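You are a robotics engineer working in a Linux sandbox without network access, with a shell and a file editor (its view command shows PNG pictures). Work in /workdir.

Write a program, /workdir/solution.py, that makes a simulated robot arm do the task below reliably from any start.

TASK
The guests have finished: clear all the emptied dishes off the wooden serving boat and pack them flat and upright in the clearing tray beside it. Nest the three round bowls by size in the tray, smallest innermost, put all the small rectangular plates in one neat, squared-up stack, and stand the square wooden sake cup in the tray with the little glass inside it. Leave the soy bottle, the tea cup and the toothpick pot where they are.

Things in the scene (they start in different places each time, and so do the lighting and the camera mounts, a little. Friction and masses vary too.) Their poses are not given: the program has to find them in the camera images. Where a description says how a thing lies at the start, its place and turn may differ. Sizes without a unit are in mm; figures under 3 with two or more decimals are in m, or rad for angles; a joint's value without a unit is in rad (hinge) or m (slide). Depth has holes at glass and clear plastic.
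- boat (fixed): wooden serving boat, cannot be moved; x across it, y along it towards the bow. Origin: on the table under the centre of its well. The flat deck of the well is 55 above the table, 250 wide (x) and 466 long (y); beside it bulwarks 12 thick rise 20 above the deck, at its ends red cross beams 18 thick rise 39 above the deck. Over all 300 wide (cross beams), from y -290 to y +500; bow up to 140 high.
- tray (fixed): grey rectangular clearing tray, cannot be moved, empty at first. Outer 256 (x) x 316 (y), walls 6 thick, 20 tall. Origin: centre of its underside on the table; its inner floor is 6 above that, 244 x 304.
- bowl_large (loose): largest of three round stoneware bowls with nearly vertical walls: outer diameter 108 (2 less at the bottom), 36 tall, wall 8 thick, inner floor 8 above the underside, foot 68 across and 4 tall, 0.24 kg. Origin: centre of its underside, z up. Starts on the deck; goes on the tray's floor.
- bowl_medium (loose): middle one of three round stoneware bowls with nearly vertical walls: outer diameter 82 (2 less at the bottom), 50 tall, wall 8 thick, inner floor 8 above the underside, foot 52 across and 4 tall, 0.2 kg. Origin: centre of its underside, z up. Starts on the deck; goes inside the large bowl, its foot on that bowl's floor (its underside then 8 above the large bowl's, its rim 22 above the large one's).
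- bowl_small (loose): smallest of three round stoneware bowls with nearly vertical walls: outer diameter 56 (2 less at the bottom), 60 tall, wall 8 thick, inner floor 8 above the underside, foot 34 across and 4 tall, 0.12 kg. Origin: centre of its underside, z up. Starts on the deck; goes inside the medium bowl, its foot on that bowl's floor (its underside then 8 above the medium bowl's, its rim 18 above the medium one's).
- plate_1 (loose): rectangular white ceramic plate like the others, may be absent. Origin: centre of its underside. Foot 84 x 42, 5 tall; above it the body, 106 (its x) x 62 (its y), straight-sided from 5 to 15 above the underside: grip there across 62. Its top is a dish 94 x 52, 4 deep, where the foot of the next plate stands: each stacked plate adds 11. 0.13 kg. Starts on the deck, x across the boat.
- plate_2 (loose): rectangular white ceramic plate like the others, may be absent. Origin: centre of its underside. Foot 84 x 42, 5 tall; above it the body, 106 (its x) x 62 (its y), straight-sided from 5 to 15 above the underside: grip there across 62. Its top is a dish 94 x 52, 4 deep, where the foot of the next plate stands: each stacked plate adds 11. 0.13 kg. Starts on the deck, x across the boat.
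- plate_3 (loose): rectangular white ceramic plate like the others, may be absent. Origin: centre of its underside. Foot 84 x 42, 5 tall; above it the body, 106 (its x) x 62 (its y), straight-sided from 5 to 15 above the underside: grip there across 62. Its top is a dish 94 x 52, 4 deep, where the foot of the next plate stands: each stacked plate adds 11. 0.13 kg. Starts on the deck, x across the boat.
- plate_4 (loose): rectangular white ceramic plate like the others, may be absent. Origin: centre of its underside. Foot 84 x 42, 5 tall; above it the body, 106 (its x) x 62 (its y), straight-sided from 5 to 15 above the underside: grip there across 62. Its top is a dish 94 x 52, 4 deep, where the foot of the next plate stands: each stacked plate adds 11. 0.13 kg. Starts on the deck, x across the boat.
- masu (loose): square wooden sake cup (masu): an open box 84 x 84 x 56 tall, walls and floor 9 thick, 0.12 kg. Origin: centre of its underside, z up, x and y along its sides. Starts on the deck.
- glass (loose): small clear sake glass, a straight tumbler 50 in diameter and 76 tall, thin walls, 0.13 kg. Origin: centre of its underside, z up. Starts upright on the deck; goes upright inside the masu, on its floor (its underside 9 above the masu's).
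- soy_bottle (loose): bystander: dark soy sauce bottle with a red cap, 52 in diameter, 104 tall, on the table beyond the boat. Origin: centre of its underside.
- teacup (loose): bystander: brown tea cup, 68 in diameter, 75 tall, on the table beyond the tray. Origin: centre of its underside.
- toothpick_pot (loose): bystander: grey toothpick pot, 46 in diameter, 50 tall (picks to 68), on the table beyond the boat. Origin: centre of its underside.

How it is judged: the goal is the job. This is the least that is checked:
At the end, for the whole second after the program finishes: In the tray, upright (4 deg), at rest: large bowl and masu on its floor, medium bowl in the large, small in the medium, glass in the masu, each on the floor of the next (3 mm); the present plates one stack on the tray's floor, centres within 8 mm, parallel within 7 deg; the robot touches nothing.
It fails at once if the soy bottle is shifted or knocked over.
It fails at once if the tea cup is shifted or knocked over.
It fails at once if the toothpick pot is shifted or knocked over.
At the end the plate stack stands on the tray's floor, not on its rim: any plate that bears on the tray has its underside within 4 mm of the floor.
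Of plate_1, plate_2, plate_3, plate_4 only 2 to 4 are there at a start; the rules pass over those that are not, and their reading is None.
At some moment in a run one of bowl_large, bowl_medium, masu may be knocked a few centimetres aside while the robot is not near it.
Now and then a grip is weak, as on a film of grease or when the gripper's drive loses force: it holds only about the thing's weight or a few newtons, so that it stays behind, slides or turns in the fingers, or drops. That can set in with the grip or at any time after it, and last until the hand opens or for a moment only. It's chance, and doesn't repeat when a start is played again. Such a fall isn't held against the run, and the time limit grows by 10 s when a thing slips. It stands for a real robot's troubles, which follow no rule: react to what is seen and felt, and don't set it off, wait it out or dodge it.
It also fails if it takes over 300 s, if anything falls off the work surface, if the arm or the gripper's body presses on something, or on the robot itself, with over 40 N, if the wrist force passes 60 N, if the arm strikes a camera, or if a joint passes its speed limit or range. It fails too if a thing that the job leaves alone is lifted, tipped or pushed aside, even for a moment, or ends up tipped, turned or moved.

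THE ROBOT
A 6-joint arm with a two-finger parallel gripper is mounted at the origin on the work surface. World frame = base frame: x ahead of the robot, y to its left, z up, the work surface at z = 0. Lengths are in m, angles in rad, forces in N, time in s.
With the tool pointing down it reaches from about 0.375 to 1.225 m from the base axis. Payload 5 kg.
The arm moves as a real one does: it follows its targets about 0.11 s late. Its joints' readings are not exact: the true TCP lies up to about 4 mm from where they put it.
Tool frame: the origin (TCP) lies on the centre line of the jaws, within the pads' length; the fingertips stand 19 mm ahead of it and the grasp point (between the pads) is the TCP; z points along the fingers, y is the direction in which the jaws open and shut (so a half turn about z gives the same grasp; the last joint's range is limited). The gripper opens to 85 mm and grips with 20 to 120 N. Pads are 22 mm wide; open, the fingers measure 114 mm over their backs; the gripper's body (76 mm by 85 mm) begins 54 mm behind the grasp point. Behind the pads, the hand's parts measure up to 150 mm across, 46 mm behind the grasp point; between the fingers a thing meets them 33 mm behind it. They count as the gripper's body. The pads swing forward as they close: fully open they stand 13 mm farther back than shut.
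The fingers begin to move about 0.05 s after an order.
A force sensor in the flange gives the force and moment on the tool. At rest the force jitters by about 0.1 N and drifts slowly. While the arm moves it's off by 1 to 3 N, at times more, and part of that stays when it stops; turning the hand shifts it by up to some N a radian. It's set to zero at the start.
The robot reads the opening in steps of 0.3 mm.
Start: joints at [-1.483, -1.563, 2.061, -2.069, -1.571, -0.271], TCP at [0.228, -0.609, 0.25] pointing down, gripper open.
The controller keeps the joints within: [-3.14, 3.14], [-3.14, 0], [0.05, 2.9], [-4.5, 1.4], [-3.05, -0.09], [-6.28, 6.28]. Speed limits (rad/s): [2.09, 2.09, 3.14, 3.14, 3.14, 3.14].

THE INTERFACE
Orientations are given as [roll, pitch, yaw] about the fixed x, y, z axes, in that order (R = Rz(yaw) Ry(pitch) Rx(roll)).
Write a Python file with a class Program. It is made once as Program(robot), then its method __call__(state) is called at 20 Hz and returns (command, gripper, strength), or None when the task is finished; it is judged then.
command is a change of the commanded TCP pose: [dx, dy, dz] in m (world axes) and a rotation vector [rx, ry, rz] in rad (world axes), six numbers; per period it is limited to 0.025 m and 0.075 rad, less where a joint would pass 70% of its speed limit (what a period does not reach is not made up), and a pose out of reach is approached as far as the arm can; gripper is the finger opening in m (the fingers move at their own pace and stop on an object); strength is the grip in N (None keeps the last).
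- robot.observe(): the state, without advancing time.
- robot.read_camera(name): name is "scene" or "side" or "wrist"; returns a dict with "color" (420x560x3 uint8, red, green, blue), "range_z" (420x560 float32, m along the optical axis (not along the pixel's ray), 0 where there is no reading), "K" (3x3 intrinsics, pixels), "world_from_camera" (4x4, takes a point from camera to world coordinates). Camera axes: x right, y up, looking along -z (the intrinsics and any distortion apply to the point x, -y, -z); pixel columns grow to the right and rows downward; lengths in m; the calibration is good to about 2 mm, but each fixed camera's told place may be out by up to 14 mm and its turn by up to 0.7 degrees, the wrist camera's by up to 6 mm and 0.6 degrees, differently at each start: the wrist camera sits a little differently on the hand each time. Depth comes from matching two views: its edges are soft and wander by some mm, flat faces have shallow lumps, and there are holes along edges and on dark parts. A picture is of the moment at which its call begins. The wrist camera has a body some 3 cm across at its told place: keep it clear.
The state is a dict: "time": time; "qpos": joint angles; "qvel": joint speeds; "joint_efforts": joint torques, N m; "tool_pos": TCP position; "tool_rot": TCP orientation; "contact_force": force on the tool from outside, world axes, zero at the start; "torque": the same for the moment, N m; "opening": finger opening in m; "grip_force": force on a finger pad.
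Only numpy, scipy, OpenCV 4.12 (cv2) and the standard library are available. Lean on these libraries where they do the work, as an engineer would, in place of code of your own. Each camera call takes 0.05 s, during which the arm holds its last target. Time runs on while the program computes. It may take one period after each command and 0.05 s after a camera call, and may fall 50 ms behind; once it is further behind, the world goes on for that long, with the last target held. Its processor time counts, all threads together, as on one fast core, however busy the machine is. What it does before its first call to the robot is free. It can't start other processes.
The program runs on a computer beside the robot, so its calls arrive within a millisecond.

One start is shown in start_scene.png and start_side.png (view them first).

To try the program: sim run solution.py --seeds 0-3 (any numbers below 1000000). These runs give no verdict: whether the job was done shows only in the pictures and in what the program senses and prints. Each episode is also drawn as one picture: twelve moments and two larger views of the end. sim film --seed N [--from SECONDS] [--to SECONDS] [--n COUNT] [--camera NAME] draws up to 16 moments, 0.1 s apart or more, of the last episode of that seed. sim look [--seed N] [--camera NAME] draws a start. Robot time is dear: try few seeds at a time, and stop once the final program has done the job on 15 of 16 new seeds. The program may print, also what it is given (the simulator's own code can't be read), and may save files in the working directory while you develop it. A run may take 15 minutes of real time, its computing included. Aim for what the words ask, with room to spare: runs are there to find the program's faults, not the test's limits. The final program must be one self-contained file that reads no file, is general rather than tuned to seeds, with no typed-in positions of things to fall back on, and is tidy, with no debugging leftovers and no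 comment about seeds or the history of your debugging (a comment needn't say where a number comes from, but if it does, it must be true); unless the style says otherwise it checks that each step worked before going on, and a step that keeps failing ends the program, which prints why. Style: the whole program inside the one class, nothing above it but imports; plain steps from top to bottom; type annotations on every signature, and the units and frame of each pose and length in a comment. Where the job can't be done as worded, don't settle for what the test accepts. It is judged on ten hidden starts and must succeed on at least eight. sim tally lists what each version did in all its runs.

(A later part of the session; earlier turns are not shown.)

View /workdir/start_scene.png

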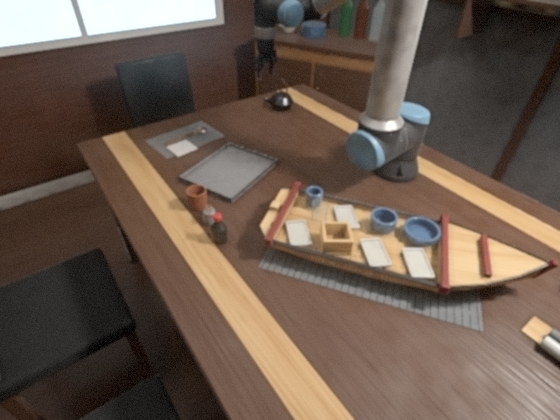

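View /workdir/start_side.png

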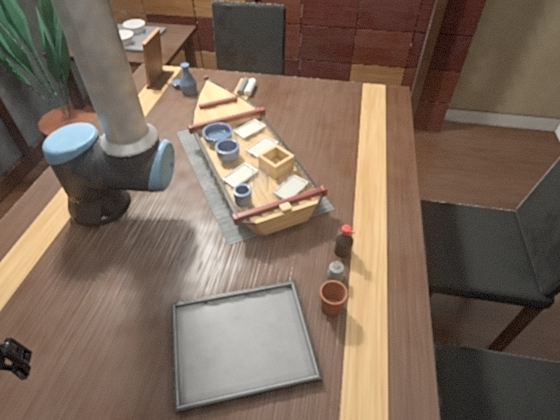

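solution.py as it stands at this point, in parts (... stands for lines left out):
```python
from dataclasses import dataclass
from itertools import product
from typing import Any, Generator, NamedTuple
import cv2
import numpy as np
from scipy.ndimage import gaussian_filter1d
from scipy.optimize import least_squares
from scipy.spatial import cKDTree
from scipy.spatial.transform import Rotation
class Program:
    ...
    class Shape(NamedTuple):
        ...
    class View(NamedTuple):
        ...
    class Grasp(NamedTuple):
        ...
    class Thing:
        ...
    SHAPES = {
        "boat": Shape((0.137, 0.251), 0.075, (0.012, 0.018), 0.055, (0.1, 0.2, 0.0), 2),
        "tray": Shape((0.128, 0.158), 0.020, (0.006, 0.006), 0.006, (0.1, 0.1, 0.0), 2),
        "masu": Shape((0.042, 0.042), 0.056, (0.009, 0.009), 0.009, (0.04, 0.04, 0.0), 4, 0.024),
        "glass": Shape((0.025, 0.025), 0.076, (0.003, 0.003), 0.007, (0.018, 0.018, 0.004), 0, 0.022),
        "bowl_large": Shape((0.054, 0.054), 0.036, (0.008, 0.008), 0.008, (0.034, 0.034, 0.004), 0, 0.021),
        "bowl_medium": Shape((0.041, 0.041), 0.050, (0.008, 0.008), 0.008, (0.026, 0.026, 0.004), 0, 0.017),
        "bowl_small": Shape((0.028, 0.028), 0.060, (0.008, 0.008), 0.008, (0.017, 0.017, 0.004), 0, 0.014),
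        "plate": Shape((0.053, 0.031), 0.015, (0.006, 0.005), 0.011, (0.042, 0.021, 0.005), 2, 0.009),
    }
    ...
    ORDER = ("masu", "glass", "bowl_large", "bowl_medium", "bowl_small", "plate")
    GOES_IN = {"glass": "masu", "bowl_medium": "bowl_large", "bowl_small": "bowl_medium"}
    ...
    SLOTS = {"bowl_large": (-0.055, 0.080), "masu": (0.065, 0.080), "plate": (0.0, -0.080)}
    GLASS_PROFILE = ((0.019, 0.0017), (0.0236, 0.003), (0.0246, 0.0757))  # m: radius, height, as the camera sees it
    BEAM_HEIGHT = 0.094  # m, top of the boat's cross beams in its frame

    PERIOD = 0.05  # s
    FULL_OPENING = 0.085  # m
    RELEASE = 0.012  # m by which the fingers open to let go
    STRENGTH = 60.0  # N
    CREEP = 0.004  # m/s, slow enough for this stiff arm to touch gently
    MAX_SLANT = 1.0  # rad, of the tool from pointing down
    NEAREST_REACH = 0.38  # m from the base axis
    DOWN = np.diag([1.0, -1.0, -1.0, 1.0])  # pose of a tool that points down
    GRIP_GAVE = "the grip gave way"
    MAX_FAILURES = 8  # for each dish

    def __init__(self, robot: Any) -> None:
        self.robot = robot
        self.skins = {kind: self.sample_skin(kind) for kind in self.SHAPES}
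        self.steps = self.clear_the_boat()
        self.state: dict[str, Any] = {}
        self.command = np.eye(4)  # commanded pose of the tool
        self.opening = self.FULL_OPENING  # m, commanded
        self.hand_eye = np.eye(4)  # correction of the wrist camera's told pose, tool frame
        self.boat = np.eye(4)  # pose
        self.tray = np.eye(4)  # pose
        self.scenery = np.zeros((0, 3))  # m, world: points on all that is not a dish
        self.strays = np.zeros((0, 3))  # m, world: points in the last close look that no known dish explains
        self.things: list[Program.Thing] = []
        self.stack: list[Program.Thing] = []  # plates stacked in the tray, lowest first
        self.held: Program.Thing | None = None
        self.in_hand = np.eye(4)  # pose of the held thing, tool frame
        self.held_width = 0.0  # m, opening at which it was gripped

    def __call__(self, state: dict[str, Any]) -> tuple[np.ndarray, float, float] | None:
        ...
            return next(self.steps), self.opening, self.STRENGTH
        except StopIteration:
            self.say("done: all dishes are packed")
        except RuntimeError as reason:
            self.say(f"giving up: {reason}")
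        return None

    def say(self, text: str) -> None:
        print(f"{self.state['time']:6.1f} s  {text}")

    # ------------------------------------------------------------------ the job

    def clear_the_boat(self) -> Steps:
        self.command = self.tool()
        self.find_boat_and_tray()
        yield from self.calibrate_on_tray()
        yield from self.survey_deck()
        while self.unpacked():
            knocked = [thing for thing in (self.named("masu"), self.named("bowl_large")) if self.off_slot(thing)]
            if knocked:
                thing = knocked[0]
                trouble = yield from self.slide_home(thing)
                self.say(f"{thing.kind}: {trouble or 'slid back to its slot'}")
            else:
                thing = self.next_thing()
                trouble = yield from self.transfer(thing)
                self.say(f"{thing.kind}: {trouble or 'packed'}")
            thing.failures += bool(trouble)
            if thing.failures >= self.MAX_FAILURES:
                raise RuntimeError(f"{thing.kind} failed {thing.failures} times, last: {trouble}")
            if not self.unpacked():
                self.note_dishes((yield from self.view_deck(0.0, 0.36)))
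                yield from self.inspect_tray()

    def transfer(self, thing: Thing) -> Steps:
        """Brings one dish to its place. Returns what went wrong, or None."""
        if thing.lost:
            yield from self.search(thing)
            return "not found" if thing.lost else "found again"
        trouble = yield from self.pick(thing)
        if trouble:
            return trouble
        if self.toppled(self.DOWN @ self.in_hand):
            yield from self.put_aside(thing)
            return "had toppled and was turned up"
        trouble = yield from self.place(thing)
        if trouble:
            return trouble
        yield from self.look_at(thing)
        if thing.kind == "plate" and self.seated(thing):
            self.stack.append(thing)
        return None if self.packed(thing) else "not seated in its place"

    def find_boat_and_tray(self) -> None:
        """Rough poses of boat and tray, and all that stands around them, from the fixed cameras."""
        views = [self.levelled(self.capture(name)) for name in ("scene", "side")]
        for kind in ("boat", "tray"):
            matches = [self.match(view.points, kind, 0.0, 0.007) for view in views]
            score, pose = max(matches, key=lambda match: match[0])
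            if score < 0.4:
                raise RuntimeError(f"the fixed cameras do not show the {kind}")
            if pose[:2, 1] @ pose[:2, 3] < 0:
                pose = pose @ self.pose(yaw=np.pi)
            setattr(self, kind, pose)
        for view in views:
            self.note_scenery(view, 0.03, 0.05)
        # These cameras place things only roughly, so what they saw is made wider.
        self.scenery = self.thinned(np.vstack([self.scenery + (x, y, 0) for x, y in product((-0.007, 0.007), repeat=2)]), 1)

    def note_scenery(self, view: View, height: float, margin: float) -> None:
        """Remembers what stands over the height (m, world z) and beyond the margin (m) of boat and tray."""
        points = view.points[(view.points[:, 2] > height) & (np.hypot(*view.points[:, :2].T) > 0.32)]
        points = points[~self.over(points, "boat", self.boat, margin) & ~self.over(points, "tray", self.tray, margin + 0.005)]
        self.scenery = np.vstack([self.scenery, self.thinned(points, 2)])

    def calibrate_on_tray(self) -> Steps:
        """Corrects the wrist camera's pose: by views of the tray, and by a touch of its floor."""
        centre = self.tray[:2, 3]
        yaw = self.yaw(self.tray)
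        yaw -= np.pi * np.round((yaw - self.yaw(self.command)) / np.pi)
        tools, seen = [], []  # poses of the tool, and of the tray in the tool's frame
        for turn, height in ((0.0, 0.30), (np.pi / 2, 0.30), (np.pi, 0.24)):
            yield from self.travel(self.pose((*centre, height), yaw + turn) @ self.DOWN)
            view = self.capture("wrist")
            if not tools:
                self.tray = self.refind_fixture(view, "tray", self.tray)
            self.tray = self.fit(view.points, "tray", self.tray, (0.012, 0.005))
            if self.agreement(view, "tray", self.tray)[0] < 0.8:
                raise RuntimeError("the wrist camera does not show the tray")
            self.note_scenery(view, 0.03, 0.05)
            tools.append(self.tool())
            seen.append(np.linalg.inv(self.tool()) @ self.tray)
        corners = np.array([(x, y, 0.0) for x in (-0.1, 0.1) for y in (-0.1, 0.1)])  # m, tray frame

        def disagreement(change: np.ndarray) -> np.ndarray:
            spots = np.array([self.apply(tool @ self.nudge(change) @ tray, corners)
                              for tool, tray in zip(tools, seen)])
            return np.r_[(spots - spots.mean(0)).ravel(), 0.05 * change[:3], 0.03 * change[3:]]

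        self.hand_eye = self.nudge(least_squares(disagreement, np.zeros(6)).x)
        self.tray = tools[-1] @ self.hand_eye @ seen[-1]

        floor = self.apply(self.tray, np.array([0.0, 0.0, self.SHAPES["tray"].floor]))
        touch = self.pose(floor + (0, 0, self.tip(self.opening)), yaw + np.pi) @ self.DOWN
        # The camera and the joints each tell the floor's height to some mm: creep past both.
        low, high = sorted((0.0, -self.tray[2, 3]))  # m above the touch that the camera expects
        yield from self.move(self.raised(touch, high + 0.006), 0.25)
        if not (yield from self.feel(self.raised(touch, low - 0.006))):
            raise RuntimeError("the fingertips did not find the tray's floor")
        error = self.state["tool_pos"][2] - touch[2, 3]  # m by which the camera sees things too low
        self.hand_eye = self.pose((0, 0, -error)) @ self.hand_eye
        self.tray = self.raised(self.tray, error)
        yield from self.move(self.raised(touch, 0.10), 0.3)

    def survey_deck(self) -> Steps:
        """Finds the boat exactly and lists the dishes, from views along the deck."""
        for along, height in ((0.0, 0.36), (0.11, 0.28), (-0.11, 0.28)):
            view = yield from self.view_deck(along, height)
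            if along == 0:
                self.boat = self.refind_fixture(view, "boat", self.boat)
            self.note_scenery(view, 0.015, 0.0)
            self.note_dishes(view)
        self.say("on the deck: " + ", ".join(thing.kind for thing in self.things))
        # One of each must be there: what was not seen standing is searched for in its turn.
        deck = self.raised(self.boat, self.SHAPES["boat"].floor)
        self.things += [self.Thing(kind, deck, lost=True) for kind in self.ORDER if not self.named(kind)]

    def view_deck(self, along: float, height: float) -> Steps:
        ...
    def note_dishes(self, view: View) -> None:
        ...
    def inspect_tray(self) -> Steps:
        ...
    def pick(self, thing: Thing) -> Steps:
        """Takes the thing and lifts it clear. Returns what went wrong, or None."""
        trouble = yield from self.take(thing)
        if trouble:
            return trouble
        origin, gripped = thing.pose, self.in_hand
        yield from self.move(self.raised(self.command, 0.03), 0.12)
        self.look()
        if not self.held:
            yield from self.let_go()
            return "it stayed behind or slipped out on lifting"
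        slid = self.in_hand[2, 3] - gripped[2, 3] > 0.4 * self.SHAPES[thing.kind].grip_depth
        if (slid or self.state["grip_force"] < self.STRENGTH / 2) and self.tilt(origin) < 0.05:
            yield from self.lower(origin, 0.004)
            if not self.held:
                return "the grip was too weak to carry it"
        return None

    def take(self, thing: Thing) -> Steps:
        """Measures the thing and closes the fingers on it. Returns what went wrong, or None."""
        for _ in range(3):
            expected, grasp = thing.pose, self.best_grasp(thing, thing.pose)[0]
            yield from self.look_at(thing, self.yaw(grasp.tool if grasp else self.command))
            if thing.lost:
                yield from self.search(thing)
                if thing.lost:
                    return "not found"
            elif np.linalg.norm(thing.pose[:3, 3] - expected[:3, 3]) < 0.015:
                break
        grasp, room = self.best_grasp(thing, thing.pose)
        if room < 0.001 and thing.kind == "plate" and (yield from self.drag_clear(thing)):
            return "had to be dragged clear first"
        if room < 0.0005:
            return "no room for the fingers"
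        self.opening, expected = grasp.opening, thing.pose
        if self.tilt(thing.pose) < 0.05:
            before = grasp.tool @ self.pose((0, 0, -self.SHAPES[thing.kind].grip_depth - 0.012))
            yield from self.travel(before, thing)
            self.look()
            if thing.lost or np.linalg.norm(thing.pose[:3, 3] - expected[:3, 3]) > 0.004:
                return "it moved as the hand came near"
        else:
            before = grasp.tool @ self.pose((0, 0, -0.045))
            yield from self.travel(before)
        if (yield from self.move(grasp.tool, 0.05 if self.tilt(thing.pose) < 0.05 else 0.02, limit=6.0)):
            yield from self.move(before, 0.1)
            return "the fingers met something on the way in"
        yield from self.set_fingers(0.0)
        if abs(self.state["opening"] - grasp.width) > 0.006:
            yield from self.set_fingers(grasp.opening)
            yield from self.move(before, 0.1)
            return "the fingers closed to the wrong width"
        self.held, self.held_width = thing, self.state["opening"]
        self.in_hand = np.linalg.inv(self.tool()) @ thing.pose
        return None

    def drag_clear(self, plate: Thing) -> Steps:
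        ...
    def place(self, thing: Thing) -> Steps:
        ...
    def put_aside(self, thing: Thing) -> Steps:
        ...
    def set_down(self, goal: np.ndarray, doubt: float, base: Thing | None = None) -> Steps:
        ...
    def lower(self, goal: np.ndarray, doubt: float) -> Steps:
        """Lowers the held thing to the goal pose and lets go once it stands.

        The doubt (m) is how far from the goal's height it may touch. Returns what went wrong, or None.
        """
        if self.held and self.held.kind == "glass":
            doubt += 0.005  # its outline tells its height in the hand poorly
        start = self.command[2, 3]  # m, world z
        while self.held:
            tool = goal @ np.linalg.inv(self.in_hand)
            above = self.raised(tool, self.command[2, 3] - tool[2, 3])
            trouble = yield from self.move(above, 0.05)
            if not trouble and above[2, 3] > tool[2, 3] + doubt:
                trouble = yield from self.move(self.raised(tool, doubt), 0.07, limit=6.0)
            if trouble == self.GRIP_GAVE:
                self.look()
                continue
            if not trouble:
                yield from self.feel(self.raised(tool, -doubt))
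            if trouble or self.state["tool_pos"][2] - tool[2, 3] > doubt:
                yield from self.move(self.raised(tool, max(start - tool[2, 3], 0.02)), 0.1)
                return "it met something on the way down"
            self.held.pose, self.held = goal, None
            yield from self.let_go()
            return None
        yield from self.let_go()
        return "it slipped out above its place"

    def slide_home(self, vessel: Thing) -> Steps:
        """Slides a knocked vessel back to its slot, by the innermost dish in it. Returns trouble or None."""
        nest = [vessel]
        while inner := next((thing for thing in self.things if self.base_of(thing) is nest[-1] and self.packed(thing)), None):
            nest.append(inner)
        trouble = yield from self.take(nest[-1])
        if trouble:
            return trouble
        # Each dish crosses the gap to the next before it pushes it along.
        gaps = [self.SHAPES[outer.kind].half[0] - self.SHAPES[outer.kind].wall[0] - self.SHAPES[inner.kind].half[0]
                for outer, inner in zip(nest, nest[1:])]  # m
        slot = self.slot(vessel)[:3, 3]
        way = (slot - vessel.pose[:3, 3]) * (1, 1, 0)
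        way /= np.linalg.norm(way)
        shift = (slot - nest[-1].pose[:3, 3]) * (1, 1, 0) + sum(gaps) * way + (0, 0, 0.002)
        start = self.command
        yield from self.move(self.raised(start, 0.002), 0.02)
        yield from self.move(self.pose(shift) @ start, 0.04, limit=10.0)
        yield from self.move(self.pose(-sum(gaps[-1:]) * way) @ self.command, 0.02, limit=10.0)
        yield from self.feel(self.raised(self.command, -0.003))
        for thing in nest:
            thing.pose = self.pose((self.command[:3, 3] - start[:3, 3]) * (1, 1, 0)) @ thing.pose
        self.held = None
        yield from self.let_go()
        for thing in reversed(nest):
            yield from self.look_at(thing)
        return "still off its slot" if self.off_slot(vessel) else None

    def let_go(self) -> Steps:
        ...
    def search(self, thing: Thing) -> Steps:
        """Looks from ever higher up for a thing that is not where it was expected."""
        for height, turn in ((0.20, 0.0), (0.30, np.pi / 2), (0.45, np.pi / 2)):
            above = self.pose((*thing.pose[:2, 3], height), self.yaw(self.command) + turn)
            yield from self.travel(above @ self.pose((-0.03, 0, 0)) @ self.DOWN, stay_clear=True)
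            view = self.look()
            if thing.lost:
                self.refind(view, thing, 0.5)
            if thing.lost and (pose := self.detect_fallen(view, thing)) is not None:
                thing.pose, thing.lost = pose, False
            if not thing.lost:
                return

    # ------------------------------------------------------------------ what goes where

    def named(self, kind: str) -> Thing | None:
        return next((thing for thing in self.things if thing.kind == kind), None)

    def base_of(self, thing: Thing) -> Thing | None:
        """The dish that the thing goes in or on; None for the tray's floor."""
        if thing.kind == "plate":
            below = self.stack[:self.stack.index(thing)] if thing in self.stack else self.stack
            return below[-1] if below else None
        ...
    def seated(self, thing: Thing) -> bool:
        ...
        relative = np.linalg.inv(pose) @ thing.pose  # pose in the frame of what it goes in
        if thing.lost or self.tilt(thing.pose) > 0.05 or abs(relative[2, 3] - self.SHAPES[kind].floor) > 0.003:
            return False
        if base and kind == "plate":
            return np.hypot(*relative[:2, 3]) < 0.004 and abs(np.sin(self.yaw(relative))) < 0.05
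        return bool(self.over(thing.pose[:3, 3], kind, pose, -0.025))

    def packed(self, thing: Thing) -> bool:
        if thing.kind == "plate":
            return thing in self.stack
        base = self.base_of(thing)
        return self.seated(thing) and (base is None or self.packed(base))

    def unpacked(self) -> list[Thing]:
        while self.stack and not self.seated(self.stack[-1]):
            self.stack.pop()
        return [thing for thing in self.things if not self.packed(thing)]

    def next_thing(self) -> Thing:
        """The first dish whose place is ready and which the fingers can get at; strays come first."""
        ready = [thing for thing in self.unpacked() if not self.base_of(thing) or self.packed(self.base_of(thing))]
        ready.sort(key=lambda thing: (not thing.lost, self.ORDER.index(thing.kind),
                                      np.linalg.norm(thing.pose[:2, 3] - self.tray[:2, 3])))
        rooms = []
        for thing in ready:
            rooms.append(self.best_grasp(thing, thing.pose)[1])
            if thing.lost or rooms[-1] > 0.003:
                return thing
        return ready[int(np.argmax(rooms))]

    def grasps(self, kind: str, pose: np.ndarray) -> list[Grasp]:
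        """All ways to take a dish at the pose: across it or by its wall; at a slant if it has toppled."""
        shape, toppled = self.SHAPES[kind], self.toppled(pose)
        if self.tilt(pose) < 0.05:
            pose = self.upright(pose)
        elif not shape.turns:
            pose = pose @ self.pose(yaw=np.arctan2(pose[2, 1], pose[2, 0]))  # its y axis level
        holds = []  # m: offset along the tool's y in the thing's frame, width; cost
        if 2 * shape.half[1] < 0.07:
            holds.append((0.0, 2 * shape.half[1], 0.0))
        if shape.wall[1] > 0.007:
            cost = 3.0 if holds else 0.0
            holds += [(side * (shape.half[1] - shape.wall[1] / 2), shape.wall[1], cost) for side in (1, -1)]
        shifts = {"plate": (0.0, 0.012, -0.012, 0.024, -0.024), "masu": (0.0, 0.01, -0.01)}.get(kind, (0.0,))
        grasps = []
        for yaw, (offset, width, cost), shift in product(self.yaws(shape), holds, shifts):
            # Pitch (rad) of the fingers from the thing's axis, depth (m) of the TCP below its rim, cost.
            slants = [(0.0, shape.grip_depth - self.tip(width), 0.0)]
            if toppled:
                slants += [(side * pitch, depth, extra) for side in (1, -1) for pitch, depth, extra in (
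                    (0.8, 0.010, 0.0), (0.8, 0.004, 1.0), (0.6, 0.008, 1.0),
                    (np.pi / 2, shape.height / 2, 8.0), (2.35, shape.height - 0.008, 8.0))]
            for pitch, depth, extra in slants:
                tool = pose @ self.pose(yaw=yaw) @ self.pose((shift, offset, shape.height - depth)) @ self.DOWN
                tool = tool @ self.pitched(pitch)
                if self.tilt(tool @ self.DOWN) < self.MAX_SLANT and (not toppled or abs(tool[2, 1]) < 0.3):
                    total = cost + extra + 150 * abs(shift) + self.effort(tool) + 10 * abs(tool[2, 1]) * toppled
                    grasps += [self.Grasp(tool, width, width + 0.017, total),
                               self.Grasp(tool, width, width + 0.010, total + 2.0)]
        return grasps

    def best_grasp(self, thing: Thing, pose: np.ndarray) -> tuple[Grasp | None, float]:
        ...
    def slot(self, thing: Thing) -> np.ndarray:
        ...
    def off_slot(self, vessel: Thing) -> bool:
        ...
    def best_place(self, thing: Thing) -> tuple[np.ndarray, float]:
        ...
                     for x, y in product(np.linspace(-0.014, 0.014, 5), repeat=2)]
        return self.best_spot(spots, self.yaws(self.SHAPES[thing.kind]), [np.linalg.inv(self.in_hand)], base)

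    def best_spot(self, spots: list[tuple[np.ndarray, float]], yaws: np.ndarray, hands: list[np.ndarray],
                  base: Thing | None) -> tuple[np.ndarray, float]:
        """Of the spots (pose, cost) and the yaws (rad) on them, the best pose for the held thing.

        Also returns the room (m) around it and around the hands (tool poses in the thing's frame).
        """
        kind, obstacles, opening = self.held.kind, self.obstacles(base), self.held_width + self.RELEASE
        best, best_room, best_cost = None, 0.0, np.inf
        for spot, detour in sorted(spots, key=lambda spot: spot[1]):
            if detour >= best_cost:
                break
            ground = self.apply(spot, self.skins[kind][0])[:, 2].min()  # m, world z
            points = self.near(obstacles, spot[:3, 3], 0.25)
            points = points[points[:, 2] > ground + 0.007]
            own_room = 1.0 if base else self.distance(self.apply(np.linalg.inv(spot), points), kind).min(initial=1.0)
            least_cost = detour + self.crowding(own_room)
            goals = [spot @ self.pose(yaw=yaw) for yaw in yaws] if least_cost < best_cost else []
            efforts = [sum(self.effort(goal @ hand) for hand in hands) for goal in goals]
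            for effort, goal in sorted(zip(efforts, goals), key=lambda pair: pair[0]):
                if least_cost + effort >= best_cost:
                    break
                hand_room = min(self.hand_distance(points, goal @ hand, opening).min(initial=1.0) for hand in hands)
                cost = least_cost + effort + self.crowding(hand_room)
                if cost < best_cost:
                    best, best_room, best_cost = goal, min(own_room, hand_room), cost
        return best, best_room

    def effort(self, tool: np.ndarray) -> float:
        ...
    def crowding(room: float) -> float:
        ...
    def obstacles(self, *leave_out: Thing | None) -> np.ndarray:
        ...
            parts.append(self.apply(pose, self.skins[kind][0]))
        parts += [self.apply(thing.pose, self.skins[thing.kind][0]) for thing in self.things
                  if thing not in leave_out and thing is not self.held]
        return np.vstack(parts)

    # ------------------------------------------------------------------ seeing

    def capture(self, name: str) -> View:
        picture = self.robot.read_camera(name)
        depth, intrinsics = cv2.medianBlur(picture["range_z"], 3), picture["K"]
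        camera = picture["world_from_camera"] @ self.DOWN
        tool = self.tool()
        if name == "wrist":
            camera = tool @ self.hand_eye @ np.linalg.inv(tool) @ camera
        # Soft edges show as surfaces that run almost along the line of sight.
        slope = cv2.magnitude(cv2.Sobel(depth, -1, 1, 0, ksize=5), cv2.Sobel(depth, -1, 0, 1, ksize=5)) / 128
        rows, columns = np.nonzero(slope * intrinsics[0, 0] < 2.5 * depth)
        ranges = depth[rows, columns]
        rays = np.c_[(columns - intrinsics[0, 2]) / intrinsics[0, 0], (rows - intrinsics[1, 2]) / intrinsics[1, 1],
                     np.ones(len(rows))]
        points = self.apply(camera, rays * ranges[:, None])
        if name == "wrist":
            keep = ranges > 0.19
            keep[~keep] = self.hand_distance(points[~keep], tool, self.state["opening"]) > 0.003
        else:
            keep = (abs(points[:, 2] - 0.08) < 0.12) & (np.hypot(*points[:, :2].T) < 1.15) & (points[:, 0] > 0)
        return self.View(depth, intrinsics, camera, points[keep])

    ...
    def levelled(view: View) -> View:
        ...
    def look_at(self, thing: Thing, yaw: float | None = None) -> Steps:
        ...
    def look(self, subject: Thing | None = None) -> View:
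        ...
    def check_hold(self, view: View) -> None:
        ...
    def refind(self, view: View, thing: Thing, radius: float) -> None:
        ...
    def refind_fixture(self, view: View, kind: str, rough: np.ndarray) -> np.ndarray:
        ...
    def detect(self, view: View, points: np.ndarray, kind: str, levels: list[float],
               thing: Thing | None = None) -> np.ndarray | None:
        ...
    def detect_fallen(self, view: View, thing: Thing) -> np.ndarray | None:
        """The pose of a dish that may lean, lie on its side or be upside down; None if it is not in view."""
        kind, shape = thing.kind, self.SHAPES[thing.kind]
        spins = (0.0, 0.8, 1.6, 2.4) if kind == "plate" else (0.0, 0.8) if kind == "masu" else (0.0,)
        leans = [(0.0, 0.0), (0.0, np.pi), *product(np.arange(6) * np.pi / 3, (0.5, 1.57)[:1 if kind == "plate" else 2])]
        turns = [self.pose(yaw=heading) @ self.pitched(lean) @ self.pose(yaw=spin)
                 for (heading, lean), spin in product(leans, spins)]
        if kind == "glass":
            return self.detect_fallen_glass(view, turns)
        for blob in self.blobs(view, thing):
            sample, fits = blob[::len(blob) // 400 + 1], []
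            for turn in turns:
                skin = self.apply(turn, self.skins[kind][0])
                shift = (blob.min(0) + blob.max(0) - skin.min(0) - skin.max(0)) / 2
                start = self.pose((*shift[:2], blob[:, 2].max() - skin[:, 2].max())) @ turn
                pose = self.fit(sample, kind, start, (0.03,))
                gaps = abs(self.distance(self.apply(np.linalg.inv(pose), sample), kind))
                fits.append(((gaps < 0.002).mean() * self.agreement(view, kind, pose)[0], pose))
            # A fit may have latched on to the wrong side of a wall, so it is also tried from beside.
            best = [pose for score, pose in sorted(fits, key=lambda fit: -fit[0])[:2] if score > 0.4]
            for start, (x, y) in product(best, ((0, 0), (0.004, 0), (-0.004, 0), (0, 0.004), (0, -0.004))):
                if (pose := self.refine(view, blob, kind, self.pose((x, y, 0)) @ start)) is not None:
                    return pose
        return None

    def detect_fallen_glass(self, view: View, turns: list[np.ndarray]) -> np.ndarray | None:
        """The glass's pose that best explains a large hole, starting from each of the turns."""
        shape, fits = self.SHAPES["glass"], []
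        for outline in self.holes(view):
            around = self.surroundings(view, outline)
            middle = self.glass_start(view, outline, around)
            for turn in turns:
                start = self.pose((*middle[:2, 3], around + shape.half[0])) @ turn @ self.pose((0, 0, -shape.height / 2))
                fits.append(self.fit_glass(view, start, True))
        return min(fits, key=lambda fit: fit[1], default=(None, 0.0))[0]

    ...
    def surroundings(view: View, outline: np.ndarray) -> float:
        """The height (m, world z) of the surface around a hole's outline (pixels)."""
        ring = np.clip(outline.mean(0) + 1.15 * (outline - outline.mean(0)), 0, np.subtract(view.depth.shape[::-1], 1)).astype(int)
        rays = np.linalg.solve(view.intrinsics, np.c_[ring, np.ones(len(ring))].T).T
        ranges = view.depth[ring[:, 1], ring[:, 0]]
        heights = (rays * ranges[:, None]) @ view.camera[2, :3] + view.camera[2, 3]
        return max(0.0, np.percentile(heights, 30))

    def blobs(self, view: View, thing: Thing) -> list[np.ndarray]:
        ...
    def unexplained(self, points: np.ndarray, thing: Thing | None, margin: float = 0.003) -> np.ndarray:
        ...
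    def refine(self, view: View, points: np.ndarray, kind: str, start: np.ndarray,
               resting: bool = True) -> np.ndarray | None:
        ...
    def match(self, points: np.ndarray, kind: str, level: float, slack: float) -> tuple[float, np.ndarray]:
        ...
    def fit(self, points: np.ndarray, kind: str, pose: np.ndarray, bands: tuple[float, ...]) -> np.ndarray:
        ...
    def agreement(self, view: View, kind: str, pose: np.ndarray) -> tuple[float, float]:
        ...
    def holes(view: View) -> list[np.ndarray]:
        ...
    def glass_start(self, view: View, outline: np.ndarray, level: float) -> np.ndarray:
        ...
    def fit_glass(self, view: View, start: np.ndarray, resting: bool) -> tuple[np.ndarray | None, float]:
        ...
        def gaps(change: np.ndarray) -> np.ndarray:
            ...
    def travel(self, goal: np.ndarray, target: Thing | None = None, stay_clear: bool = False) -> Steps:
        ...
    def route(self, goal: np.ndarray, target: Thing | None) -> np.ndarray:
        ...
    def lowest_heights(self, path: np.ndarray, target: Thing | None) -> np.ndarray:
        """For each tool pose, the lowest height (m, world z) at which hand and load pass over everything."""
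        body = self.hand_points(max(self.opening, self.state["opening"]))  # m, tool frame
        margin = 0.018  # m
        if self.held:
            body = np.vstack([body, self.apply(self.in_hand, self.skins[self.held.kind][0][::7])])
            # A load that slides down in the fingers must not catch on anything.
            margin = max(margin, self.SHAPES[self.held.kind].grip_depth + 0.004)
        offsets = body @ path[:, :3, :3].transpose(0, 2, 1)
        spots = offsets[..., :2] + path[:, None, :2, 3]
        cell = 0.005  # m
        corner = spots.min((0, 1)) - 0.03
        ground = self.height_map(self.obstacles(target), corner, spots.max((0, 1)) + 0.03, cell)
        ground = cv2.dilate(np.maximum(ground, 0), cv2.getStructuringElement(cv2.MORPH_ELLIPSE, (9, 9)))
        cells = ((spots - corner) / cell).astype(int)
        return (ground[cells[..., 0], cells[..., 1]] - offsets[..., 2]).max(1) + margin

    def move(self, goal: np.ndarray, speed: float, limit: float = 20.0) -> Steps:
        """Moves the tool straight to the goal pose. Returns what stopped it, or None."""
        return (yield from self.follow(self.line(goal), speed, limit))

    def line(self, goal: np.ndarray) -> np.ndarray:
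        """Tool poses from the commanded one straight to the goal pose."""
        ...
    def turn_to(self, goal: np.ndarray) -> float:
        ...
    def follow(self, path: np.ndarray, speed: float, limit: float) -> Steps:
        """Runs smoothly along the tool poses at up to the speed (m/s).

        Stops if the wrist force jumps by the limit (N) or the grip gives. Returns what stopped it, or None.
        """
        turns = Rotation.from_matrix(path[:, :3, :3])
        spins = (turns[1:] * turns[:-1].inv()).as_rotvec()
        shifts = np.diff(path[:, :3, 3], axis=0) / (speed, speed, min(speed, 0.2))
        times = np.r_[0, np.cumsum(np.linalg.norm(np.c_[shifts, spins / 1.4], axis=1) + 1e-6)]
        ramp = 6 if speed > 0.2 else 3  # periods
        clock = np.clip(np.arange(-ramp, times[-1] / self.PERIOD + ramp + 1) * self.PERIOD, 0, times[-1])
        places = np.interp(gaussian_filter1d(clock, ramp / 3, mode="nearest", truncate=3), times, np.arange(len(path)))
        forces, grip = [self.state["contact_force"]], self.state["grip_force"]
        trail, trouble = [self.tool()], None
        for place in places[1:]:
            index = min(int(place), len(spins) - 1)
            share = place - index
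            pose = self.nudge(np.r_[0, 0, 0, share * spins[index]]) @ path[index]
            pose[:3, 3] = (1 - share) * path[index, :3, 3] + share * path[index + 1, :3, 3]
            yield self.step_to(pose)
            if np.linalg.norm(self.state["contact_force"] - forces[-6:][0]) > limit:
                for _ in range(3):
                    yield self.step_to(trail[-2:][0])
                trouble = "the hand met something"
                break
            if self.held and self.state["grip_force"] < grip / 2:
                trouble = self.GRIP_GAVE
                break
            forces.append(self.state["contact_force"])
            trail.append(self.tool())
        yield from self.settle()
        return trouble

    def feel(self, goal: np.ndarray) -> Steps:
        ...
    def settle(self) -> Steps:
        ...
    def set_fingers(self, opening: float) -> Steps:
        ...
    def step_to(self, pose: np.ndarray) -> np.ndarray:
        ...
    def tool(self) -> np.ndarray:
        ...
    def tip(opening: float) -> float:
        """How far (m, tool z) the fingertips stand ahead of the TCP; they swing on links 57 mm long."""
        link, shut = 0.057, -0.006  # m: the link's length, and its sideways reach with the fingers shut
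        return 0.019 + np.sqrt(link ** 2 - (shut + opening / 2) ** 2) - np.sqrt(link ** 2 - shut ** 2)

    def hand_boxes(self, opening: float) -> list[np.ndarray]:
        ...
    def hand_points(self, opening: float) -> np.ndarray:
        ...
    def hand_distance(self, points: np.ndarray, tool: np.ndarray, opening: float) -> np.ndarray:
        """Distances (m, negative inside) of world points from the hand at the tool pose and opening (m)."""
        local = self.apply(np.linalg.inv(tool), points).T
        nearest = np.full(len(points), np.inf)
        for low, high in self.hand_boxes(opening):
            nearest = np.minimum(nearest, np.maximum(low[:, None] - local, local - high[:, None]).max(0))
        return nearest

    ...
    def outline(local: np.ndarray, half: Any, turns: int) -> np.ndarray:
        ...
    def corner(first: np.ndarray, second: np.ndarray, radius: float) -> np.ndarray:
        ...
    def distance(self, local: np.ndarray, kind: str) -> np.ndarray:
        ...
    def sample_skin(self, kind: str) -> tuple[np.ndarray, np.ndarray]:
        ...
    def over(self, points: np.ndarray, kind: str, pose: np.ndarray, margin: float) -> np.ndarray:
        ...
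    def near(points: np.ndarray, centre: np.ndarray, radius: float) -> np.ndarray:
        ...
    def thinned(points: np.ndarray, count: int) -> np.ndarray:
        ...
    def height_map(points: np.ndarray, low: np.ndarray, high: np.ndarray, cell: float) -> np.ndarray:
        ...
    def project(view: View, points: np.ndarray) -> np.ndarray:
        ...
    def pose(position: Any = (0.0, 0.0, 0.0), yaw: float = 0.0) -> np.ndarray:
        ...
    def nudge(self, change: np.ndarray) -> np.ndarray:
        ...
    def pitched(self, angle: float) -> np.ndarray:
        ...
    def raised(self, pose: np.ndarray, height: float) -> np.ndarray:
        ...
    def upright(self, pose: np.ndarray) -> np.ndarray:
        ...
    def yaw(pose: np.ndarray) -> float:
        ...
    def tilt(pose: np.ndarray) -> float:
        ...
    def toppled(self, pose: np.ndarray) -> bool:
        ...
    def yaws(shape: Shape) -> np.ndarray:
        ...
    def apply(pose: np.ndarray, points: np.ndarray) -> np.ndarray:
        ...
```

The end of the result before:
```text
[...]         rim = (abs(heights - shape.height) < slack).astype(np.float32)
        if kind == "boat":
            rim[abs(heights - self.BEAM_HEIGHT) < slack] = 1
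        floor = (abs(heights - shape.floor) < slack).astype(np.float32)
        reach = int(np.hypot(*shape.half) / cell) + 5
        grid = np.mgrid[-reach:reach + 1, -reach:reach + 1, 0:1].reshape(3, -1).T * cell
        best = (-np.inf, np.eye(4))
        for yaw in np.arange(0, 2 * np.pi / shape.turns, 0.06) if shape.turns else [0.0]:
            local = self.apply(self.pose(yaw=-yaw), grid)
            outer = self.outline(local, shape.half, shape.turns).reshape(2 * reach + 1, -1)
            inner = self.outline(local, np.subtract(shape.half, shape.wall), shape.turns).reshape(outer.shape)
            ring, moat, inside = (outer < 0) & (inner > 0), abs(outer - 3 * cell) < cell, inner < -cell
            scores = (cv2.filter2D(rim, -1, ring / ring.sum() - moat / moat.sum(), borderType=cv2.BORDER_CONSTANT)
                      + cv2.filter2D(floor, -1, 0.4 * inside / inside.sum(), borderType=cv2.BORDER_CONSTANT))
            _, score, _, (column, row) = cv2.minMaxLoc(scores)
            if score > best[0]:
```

```bash
cd /workdir; python3 - <<'E'
exec(open('dev/ed.py').read())
import re
rep('''        ground = self.height_map(self.obstacles(target), corner''','''        points = self.obstacles(target)
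        if np.linalg.norm(path[-1, :2, 3] - path[0, :2, 3]) > 0.1:
            points = np.vstack([points, self.knock_zones()])
        ground = self.height_map(points, corner''')
rep('''    def move(self, goal''','''    def knock_zones(self) -> np.ndarray:
        """Points (m, world) at rim height wherever a tall dish out of sight may have been knocked to."""
        grid = np.mgrid[-0.12:0.121:0.015, -0.12:0.121:0.015, 0:1].reshape(3, -1).T  # m
        zones = [np.zeros((0, 3))]
        for thing in self.things:
            if thing.kind != "plate" and thing is not self.held:
                shape = self.SHAPES[thing.kind]
                disc = self.near(grid, np.zeros(3), shape.half[0] + self.KNOCK)
                zones.append(disc + thing.pose[:3, 3] + (0, 0, shape.height))
        return np.vstack(zones)

    def move(self, goal''')
rep("spins / 1.4]","spins / (0.8, 0.8, 1.4)]")
rep("    NEAREST_REACH = 0.38","    UPRIGHT = 0.05  # rad, the tilt up to which a dish counts as standing\n    KNOCK = 0.065  # m that a dish may be knocked aside\n    NEAREST_REACH = 0.38")
s=re.sub(r"(self\.tilt\([\w.]+\) [<>]) 0\.05",r"\1 self.UPRIGHT",s)
rep('''fingers can get at; strays come first."""
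        ready = [thing for thing in self.unpacked() if not self.base_of(thing) or self.packed(self.base_of(thing))]
''','''fingers can get at; lost ones come first."""
        ready = [thing for thing in self.unpacked()
                 if thing.lost or not self.base_of(thing) or self.packed(self.base_of(thing))]
''')
rep("had toppled and was turned up","had toppled and was turned")
rep('''        self.scenery = self.thinned(np.vstack([self.scenery + (x, y, 0) for x, y in product((-0.007, 0.007), repeat=2)]), 1)
''','''        copies = [self.scenery + (x, y, 0) for x, y in product((-0.007, 0.007), repeat=2)]
        self.scenery = self.thinned(np.vstack(copies), 1)
''')
rep('''        points = points[~self.over(points, "boat", self.boat, margin) & ~self.over(points, "tray", self.tray, margin + 0.005)]
''','''        points = points[~self.over(points, "boat", self.boat, margin)]
        points = points[~self.over(points, "tray", self.tray, margin + 0.005)]
''')
rep('''        points = view.points[(view.points[:, 2] > height) & (np.hypot(*view.points[:, :2].T) > 0.32)]
''','''        off_robot = np.hypot(*view.points[:, :2].T) > 0.32  # m from the base axis
        points = view.points[off_robot & (view.points[:, 2] > height)]
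''')
rep('''        nest = [vessel]
        while inner := next((thing for thing in self.things if self.base_of(thing) is nest[-1] and self.packed(thing)), None):
            nest.append(inner)
''','''        nest = [vessel]  # from the outside in
        for kind, base in self.GOES_IN.items():
            if base == nest[-1].kind and self.packed(self.named(kind)):
                nest.append(self.named(kind))
''')
rep('''        spins = (0.0, 0.8, 1.6, 2.4) if kind == "plate" else (0.0, 0.8) if kind == "masu" else (0.0,)
        leans = [(0.0, 0.0), (0.0, np.pi), *product(np.arange(6) * np.pi / 3, (0.5, 1.57)[:1 if kind == "plate" else 2])]
''','''        # Orientations to start from, rad: spins about its own axis, and leans as (heading, tilt).
        spins = np.arange(0, 2 * np.pi / shape.turns, np.pi / 4) if shape.turns else (0.0,)
        tilts = (0.5,) if kind == "plate" else (0.5, np.pi / 2)
        leans = [(0.0, 0.0), (0.0, np.pi), *product(np.arange(6) * np.pi / 3, tilts)]
''')
rep('''            middle = self.glass_start(view, outline, around)
            for turn in turns:
                start = self.pose((*middle[:2, 3], around + shape.half[0])) @ turn @ self.pose((0, 0, -shape.height / 2))
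''','''            middle = self.pose((*self.glass_start(view, outline, around)[:2, 3], around + shape.half[0]))
            for turn in turns:
                start = middle @ turn @ self.pose((0, 0, -shape.height / 2))
''')
rep('''        ring = np.clip(outline.mean(0) + 1.15 * (outline - outline.mean(0)), 0, np.subtract(view.depth.shape[::-1], 1)).astype(int)
''','''        ring = outline.mean(0) + 1.15 * (outline - outline.mean(0))
        ring = np.clip(ring, 0, np.subtract(view.depth.shape[::-1], 1)).astype(int)
''')
rep('''        yield from self.calibrate_on_tray()
''','''        yield from self.calibrate_by_views()
        yield from self.calibrate_by_touch()
''')
rep('''    def calibrate_on_tray(self) -> Steps:
        """Corrects the wrist camera's pose: by views of the tray, and by a touch of its floor."""
        centre = self.tray[:2, 3]
''','''    def calibrate_by_views(self) -> Steps:
        """Corrects the wrist camera's pose so that views of the tray with the hand turned agree."""
        centre = self.tray[:2, 3]  # m, world
''')
rep("(np.pi, 0.24)):\n","(np.pi, 0.24)):  # rad; m, world z\n")
rep("(-0.11, 0.28)):\n","(-0.11, 0.28)):  # m, boat y and z\n")
rep("(0.45, np.pi / 2)):\n","(0.45, np.pi / 2)):  # m, world z; rad\n")
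rep('''            spots = np.array([self.apply(tool @''','''            """How far (m) the views put the corners apart, and a weak pull towards no correction."""
            spots = np.array([self.apply(tool @''')
rep('''seen[-1]

        floor = self.apply(self.tray, np.array([0.0, 0.0, self.SHAPES["tray"].floor]))
        touch = self.pose(floor + (0, 0, self.tip(self.opening)), yaw + np.pi) @ self.DOWN
''','''seen[-1]

    def calibrate_by_touch(self) -> Steps:
        """Corrects the wrist camera's height on the hand by touching the tray's floor."""
        floor = self.apply(self.tray, np.array([0.0, 0.0, self.SHAPES["tray"].floor]))  # m, world
        touch = self.pose(floor + (0, 0, self.tip(self.opening)), self.yaw(self.command)) @ self.DOWN  # tool pose
''')
rep('''    def clear_the_boat(self) -> Steps:
''','''    def clear_the_boat(self) -> Steps:
        """The whole job. What is packed is always judged from the last pictures, so a failed step is retried."""
''')
rep('''    def say(self, text: str) -> None:
''','''    def say(self, text: str) -> None:
        """Prints a line of the report."""
''')
rep('''    def named(self, kind: str) -> Thing | None:
''','''    def named(self, kind: str) -> Thing | None:
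        """The first known dish of the kind."""
''')
rep('''    def packed(self, thing: Thing) -> bool:
''','''    def packed(self, thing: Thing) -> bool:
        """Whether the thing and all that it stands in are where they belong."""
''')
rep('''    def unpacked(self) -> list[Thing]:
''','''    def unpacked(self) -> list[Thing]:
        """The dishes still to be packed; plates that no longer sit well are struck off the stack."""
''')
rep('''    def capture(self, name: str) -> View:
''','''    def capture(self, name: str) -> View:
        """Takes a depth picture with the named camera; the arm must be at rest."""
''')
rep("            keep = ranges > 0.19\n","            keep = ranges > 0.19  # m, beyond the hand\n")
rep("            keep = (abs(points[:, 2] - 0.08)","            # What is on or just above the table, ahead of the robot and within its reach.\n            keep = (abs(points[:, 2] - 0.08)")
rep("points in the last close look that","points in the last look that")
rep("they swing on links 57 mm long.","they swing on a link as they close.")
rep("        origin, gripped = thing.pose, self.in_hand\n","        origin, gripped = thing.pose, self.in_hand  # its pose in the world and in the tool frame\n")
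rep('''        self.opening, expected = grasp.opening, thing.pose
        if self.tilt(thing.pose) < self.UPRIGHT:
''','''        self.opening, expected = grasp.opening, thing.pose
        standing = self.tilt(thing.pose) < self.UPRIGHT
        # The hand waits at a tool pose just before the thing, then goes in along the fingers.
        if standing:
''')
rep("0.05 if self.tilt(thing.pose) < self.UPRIGHT else 0.02","0.05 if standing else 0.02")
rep('''            tool = goal @ np.linalg.inv(self.in_hand)
            above =''','''            tool = goal @ np.linalg.inv(self.in_hand)  # pose of the tool with the thing at its goal
            above =''')
rep('''        slot = self.slot(vessel)[:3, 3]
        way = (slot - vessel.pose[:3, 3]) * (1, 1, 0)
''','''        slot = self.slot(vessel)[:3, 3]  # m, world
        way = (slot - vessel.pose[:3, 3]) * (1, 1, 0)
''')
rep("+ (0, 0, 0.002)\n        start = self.command\n","+ (0, 0, 0.002)  # m, world\n        start = self.command  # pose of the tool\n")
rep("        shifts = {\"plate\"","        # Offsets (m) of the grasp along the wall, for when the middle is hemmed in.\n        shifts = {\"plate\"")
rep("        shifts = np.diff(path","        # Time along the path: at most 0.2 m/s up or down, 0.8 rad/s in tilt and 1.4 rad/s in yaw.\n        shifts = np.diff(path")
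rep('''        Also returns the room (m) around it and around the hands (tool poses in the thing's frame).''','''        The hands are tool poses in the thing's frame. Also returns the least room (m) around it and them.''')
rep('''pose and opening (m).\"\"\"''','''pose and opening (m).\"\"\"''')

# section order: set-up, picking and placing, recovery
def cut(name):
    global s
    m=re.search(r"    def %s\(.*?(?=\n    (?:def |@|# ----))"%name,s,re.S);s=s[:m.start()]+s[m.end()+1:];return m.group(0)+"\n"
bar=lambda t:"    # "+"-"*66+" "+t+"\n\n"
B={n:cut(n) for n in "transfer inspect_tray find_boat_and_tray note_scenery calibrate_by_views calibrate_by_touch survey_deck view_deck note_dishes pick take place set_down lower let_go drag_clear slide_home put_aside search".split()}
j=lambda t:"".join(B[n] for n in t.split())
rep(bar("what goes where"),j("transfer inspect_tray")+bar("getting to know the scene")+j("find_boat_and_tray note_scenery calibrate_by_views calibrate_by_touch survey_deck view_deck note_dishes")+bar("picking and placing")+j("pick take place set_down lower let_go")+bar("after knocks and drops")+j("search drag_clear slide_home put_aside")+bar("what goes where"))
save()
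E
awk 'length>120{print FNR": "length}' solution.py; python3 -c "import solution" ; grep -n "def \|# -----" solution.py | cut -c1-70 | head -50; sed -n '/---- moving/,/---- geometry/p' solution.py
```

```text
88:    def __init__(self, robot: Any) -> None:
106:    def __call__(self, state: dict[str, Any]) -> tuple[np.ndarray,
116:    def say(self, text: str) -> None:
120:    # ------------------------------------------------------------
122:    def clear_the_boat(self) -> Steps:
146:    def transfer(self, thing: Thing) -> Steps:
165:    def inspect_tray(self) -> Steps:
170:    # ------------------------------------------------------------
172:    def find_boat_and_tray(self) -> None:
189:    def note_scenery(self, view: View, height: float, margin: floa
197:    def calibrate_by_views(self) -> Steps:
216:        def disagreement(change: np.ndarray) -> np.ndarray:
225:    def calibrate_by_touch(self) -> Steps:
239:    def survey_deck(self) -> Steps:
252:    def view_deck(self, along: float, height: float) -> Steps:
259:    def note_dishes(self, view: View) -> None:
269:    # ------------------------------------------------------------
271:    def pick(self, thing: Thing) -> Steps:
289:    def take(self, thing: Thing) -> Steps:
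329:    def place(self, thing: Thing) -> Steps:
354:    def set_down(self, goal: np.ndarray, doubt: float, base: Thing
363:    def lower(self, goal: np.ndarray, doubt: float) -> Steps:
391:    def let_go(self) -> Steps:
396:    # ------------------------------------------------------------
398:    def search(self, thing: Thing) -> Steps:
411:    def drag_clear(self, plate: Thing) -> Steps:
443:    def slide_home(self, vessel: Thing) -> Steps:
472:    def put_aside(self, thing: Thing) -> Steps:
502:    # ------------------------------------------------------------
504:    def named(self, kind: str) -> Thing | None:
508:    def base_of(self, thing: Thing) -> Thing | None:
515:    def seated(self, thing: Thing) -> bool:
526:    def packed(self, thing: Thing) -> bool:
533:    def unpacked(self) -> list[Thing]:
539:    def next_thing(self) -> Thing:
552:    def grasps(self, kind: str, pose: np.ndarray) -> list[Grasp]:
584:    def best_grasp(self, thing: Thing, pose: np.ndarray) -> tuple[
603:    def slot(self, thing: Thing) -> np.ndarray:
607:    def off_slot(self, vessel: Thing) -> bool:
611:    def best_place(self, thing: Thing) -> tuple[np.ndarray, float]
625:    def best_spot(self, spots: list[tuple[np.ndarray, float]], yaw
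652:    def effort(self, tool: np.ndarray) -> float:
662:    def crowding(room: float) -> float:
666:    def obstacles(self, *leave_out: Thing | None) -> np.ndarray:
675:    # ------------------------------------------------------------
677:    def capture(self, name: str) -> View:
701:    def levelled(view: View) -> View:
710:    def look_at(self, thing: Thing, yaw: float | None = None) -> S
718:    def look(self, subject: Thing | None = None) -> View:
741:    def check_hold(self, view: View) -> None:
    # ------------------------------------------------------------------ moving

    def travel(self, goal: np.ndarray, target: Thing | None = None, stay_clear: bool = False) -> Steps:
        """Takes the tool to the goal pose, over all that lies between but the target.

        With stay_clear it ends above the goal if the goal is close to anything. If it loses
        its load it stops where it is.
        """
        load = self.held
        for _ in range(4):
            path = self.route(goal, target)
            trouble = yield from self.follow(path, 0.25 if self.held else 0.4, 20.0)
            if not trouble and not stay_clear and path[-1, 2, 3] > goal[2, 3]:
                trouble = yield from self.move(goal, 0.15)
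            if not trouble:
                return
            self.say(trouble)
            self.look()
            if load and not self.held:
                return
        raise RuntimeError(f"the hand does not get through: {trouble}")

    def route(self, goal: np.ndarray, target: Thing | None) -> np.ndarray:
        """Tool poses from the commanded one to the goal pose or above it, no higher than need be."""
        path = self.line(goal)
        radius = np.hypot(path[:, 0, 3], path[:, 1, 3])
        path[:, :2, 3] *= np.maximum(1, min(self.NEAREST_REACH, radius[0], radius[-1]) / radius)[:, None]
        lowest = self.lowest_heights(path, target)
        ends = np.maximum(lowest, path[:, 2, 3])[[0, -1]]
        heights = np.maximum(lowest, np.linspace(*ends, len(path)))
        path[:, 2, 3] = np.minimum(np.maximum.accumulate(heights), np.maximum.accumulate(heights[::-1])[::-1])
        return np.concatenate([self.command[None], path])

    def lowest_heights(self, path: np.ndarray, target: Thing | None) -> np.ndarray:
        """For each tool pose, the lowest height (m, world z) at which hand and load pass over everything."""
        body = self.hand_points(max(self.opening, self.state["opening"]))  # m, tool frame
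        margin = 0.018  # m
        if self.held:
            body = np.vstack([body, self.apply(self.in_hand, self.skins[self.held.kind][0][::7])])
            # A load that slides down in the fingers must not catch on anything.
            margin = max(margin, self.SHAPES[self.held.kind].grip_depth + 0.004)
        offsets = body @ path[:, :3, :3].transpose(0, 2, 1)
        spots = offsets[..., :2] + path[:, None, :2, 3]
        cell = 0.005  # m
        corner = spots.min((0, 1)) - 0.03
        points = self.obstacles(target)
        if np.linalg.norm(path[-1, :2, 3] - path[0, :2, 3]) > 0.1:
            points = np.vstack([points, self.knock_zones()])
        ground = self.height_map(points, corner, spots.max((0, 1)) + 0.03, cell)
        ground = cv2.dilate(np.maximum(ground, 0), cv2.getStructuringElement(cv2.MORPH_ELLIPSE, (9, 9)))
        cells = ((spots - corner) / cell).astype(int)
        return (ground[cells[..., 0], cells[..., 1]] - offsets[..., 2]).max(1) + margin

    def knock_zones(self) -> np.ndarray:
        """Points (m, world) at rim height wherever a tall dish out of sight may have been knocked to."""
        grid = np.mgrid[-0.12:0.121:0.015, -0.12:0.121:0.015, 0:1].reshape(3, -1).T  # m
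        zones = [np.zeros((0, 3))]
        for thing in self.things:
            if thing.kind != "plate" and thing is not self.held:
                shape = self.SHAPES[thing.kind]
                disc = self.near(grid, np.zeros(3), shape.half[0] + self.KNOCK)
                zones.append(disc + thing.pose[:3, 3] + (0, 0, shape.height))
        return np.vstack(zones)

    def move(self, goal: np.ndarray, speed: float, limit: float = 20.0) -> Steps:
        """Moves the tool straight to the goal pose. Returns what stopped it, or None."""
        return (yield from self.follow(self.line(goal), speed, limit))

    def line(self, goal: np.ndarray) -> np.ndarray:
        """Tool poses from the commanded one straight to the goal pose."""
        share = np.linspace(0, 1, 60)[:, None]
        turn = np.array([0, 0, self.turn_to(goal)])
        start = Rotation.from_matrix(self.command[:3, :3])
        rest = (Rotation.from_rotvec(-turn) * Rotation.from_matrix(goal[:3, :3]) * start.inv()).as_rotvec()
        path = np.tile(np.eye(4), (len(share), 1, 1))
        path[:, :3, :3] = (Rotation.from_rotvec(share * turn) * Rotation.from_rotvec(share * rest) * start).as_matrix()
        path[:, :3, 3] = self.command[:3, 3] + share * (goal[:3, 3] - self.command[:3, 3])
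        return path

    def turn_to(self, goal: np.ndarray) -> float:
        """The shortest turn (rad, about world z) to the goal pose that keeps the last joint in range."""
        turn = (self.yaw(goal) - self.yaw(self.command) + np.pi) % (2 * np.pi) - np.pi
        swing = np.arctan2(goal[1, 3], goal[0, 3]) - np.arctan2(self.command[1, 3], self.command[0, 3])
        joint = self.state["qpos"][5] + swing - turn
        return turn if abs(joint) < 5.4 else turn + 2 * np.pi * np.sign(joint)

    def follow(self, path: np.ndarray, speed: float, limit: float) -> Steps:
        """Runs smoothly along the tool poses at up to the speed (m/s).

        Stops if the wrist force jumps by the limit (N) or the grip gives. Returns what stopped it, or None.
        """
        turns = Rotation.from_matrix(path[:, :3, :3])
        spins = (turns[1:] * turns[:-1].inv()).as_rotvec()
        # Time along the path: at most 0.2 m/s up or down, 0.8 rad/s in tilt and 1.4 rad/s in yaw.
        shifts = np.diff(path[:, :3, 3], axis=0) / (speed, speed, min(speed, 0.2))
        times = np.r_[0, np.cumsum(np.linalg.norm(np.c_[shifts, spins / (0.8, 0.8, 1.4)], axis=1) + 1e-6)]
        ramp = 6 if speed > 0.2 else 3  # periods
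        clock = np.clip(np.arange(-ramp, times[-1] / self.PERIOD + ramp + 1) * self.PERIOD, 0, times[-1])
        places = np.interp(gaussian_filter1d(clock, ramp / 3, mode="nearest", truncate=3), times, np.arange(len(path)))
        forces, grip = [self.state["contact_force"]], self.state["grip_force"]
        trail, trouble = [self.tool()], None
        for place in places[1:]:
            index = min(int(place), len(spins) - 1)
            share = place - index
            pose = self.nudge(np.r_[0, 0, 0, share * spins[index]]) @ path[index]
            pose[:3, 3] = (1 - share) * path[index, :3, 3] + share * path[index + 1, :3, 3]
            yield self.step_to(pose)
            if np.linalg.norm(self.state["contact_force"] - forces[-6:][0]) > limit:
                for _ in range(3):
                    yield self.step_to(trail[-2:][0])
                trouble = "the hand met something"
                break
            if self.held and self.state["grip_force"] < grip / 2:
                trouble = self.GRIP_GAVE
                break
            forces.append(self.state["contact_force"])
            trail.append(self.tool())
        yield from self.settle()
        return trouble

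    def feel(self, goal: np.ndarray) -> Steps:
        """Creeps down to the goal pose. Returns whether it touched something first."""
        force = self.state["contact_force"][2]
        while self.command[2, 3] > goal[2, 3]:
            yield self.step_to(self.raised(self.command, -self.CREEP * self.PERIOD))
            if self.state["contact_force"][2] - force > 3.0:
                # A short order backwards makes up for the arm's lag; then it rests at the touch.
                touch = self.tool()
                yield self.step_to(self.raised(touch, touch[2, 3] - self.command[2, 3]))
                yield self.step_to(self.raised(touch, 0.0001))
                yield np.zeros(6)
                return True
        return False

    def settle(self) -> Steps:
        """Waits for the arm to come to rest."""
        for _ in range(12):
            yield np.zeros(6)
            if abs(self.state["qvel"]).max() < 0.004:
                break
        self.command = self.tool()

    def set_fingers(self, opening: float) -> Steps:
        """Orders the opening (m) and waits for the fingers to stop."""
        self.opening = opening
        readings = []
        while len(readings) < 5 or (abs(readings[-1] - readings[-3]) > 0.0004 and len(readings) < 40):
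            yield np.zeros(6)
            readings.append(self.state["opening"])

    def step_to(self, pose: np.ndarray) -> np.ndarray:
        """The command that takes the commanded pose to the given one, as far as one period allows."""
        shift = pose[:3, 3] - self.command[:3, 3]
        spin = Rotation.from_matrix(pose[:3, :3] @ self.command[:3, :3].T).as_rotvec()
        step = np.r_[shift, spin] / max(1.0, np.linalg.norm(shift) / 0.025, np.linalg.norm(spin) / 0.075)
        position = self.command[:3, 3] + step[:3]
        self.command = self.nudge(np.r_[0, 0, 0, step[3:]]) @ self.command
        self.command[:3, 3] = position
        return step

    def tool(self) -> np.ndarray:
        """The measured pose of the tool."""
        pose = self.pose(self.state["tool_pos"])
        pose[:3, :3] = Rotation.from_euler("xyz", self.state["tool_rot"]).as_matrix()
        return pose

    # ------------------------------------------------------------------ geometry
```

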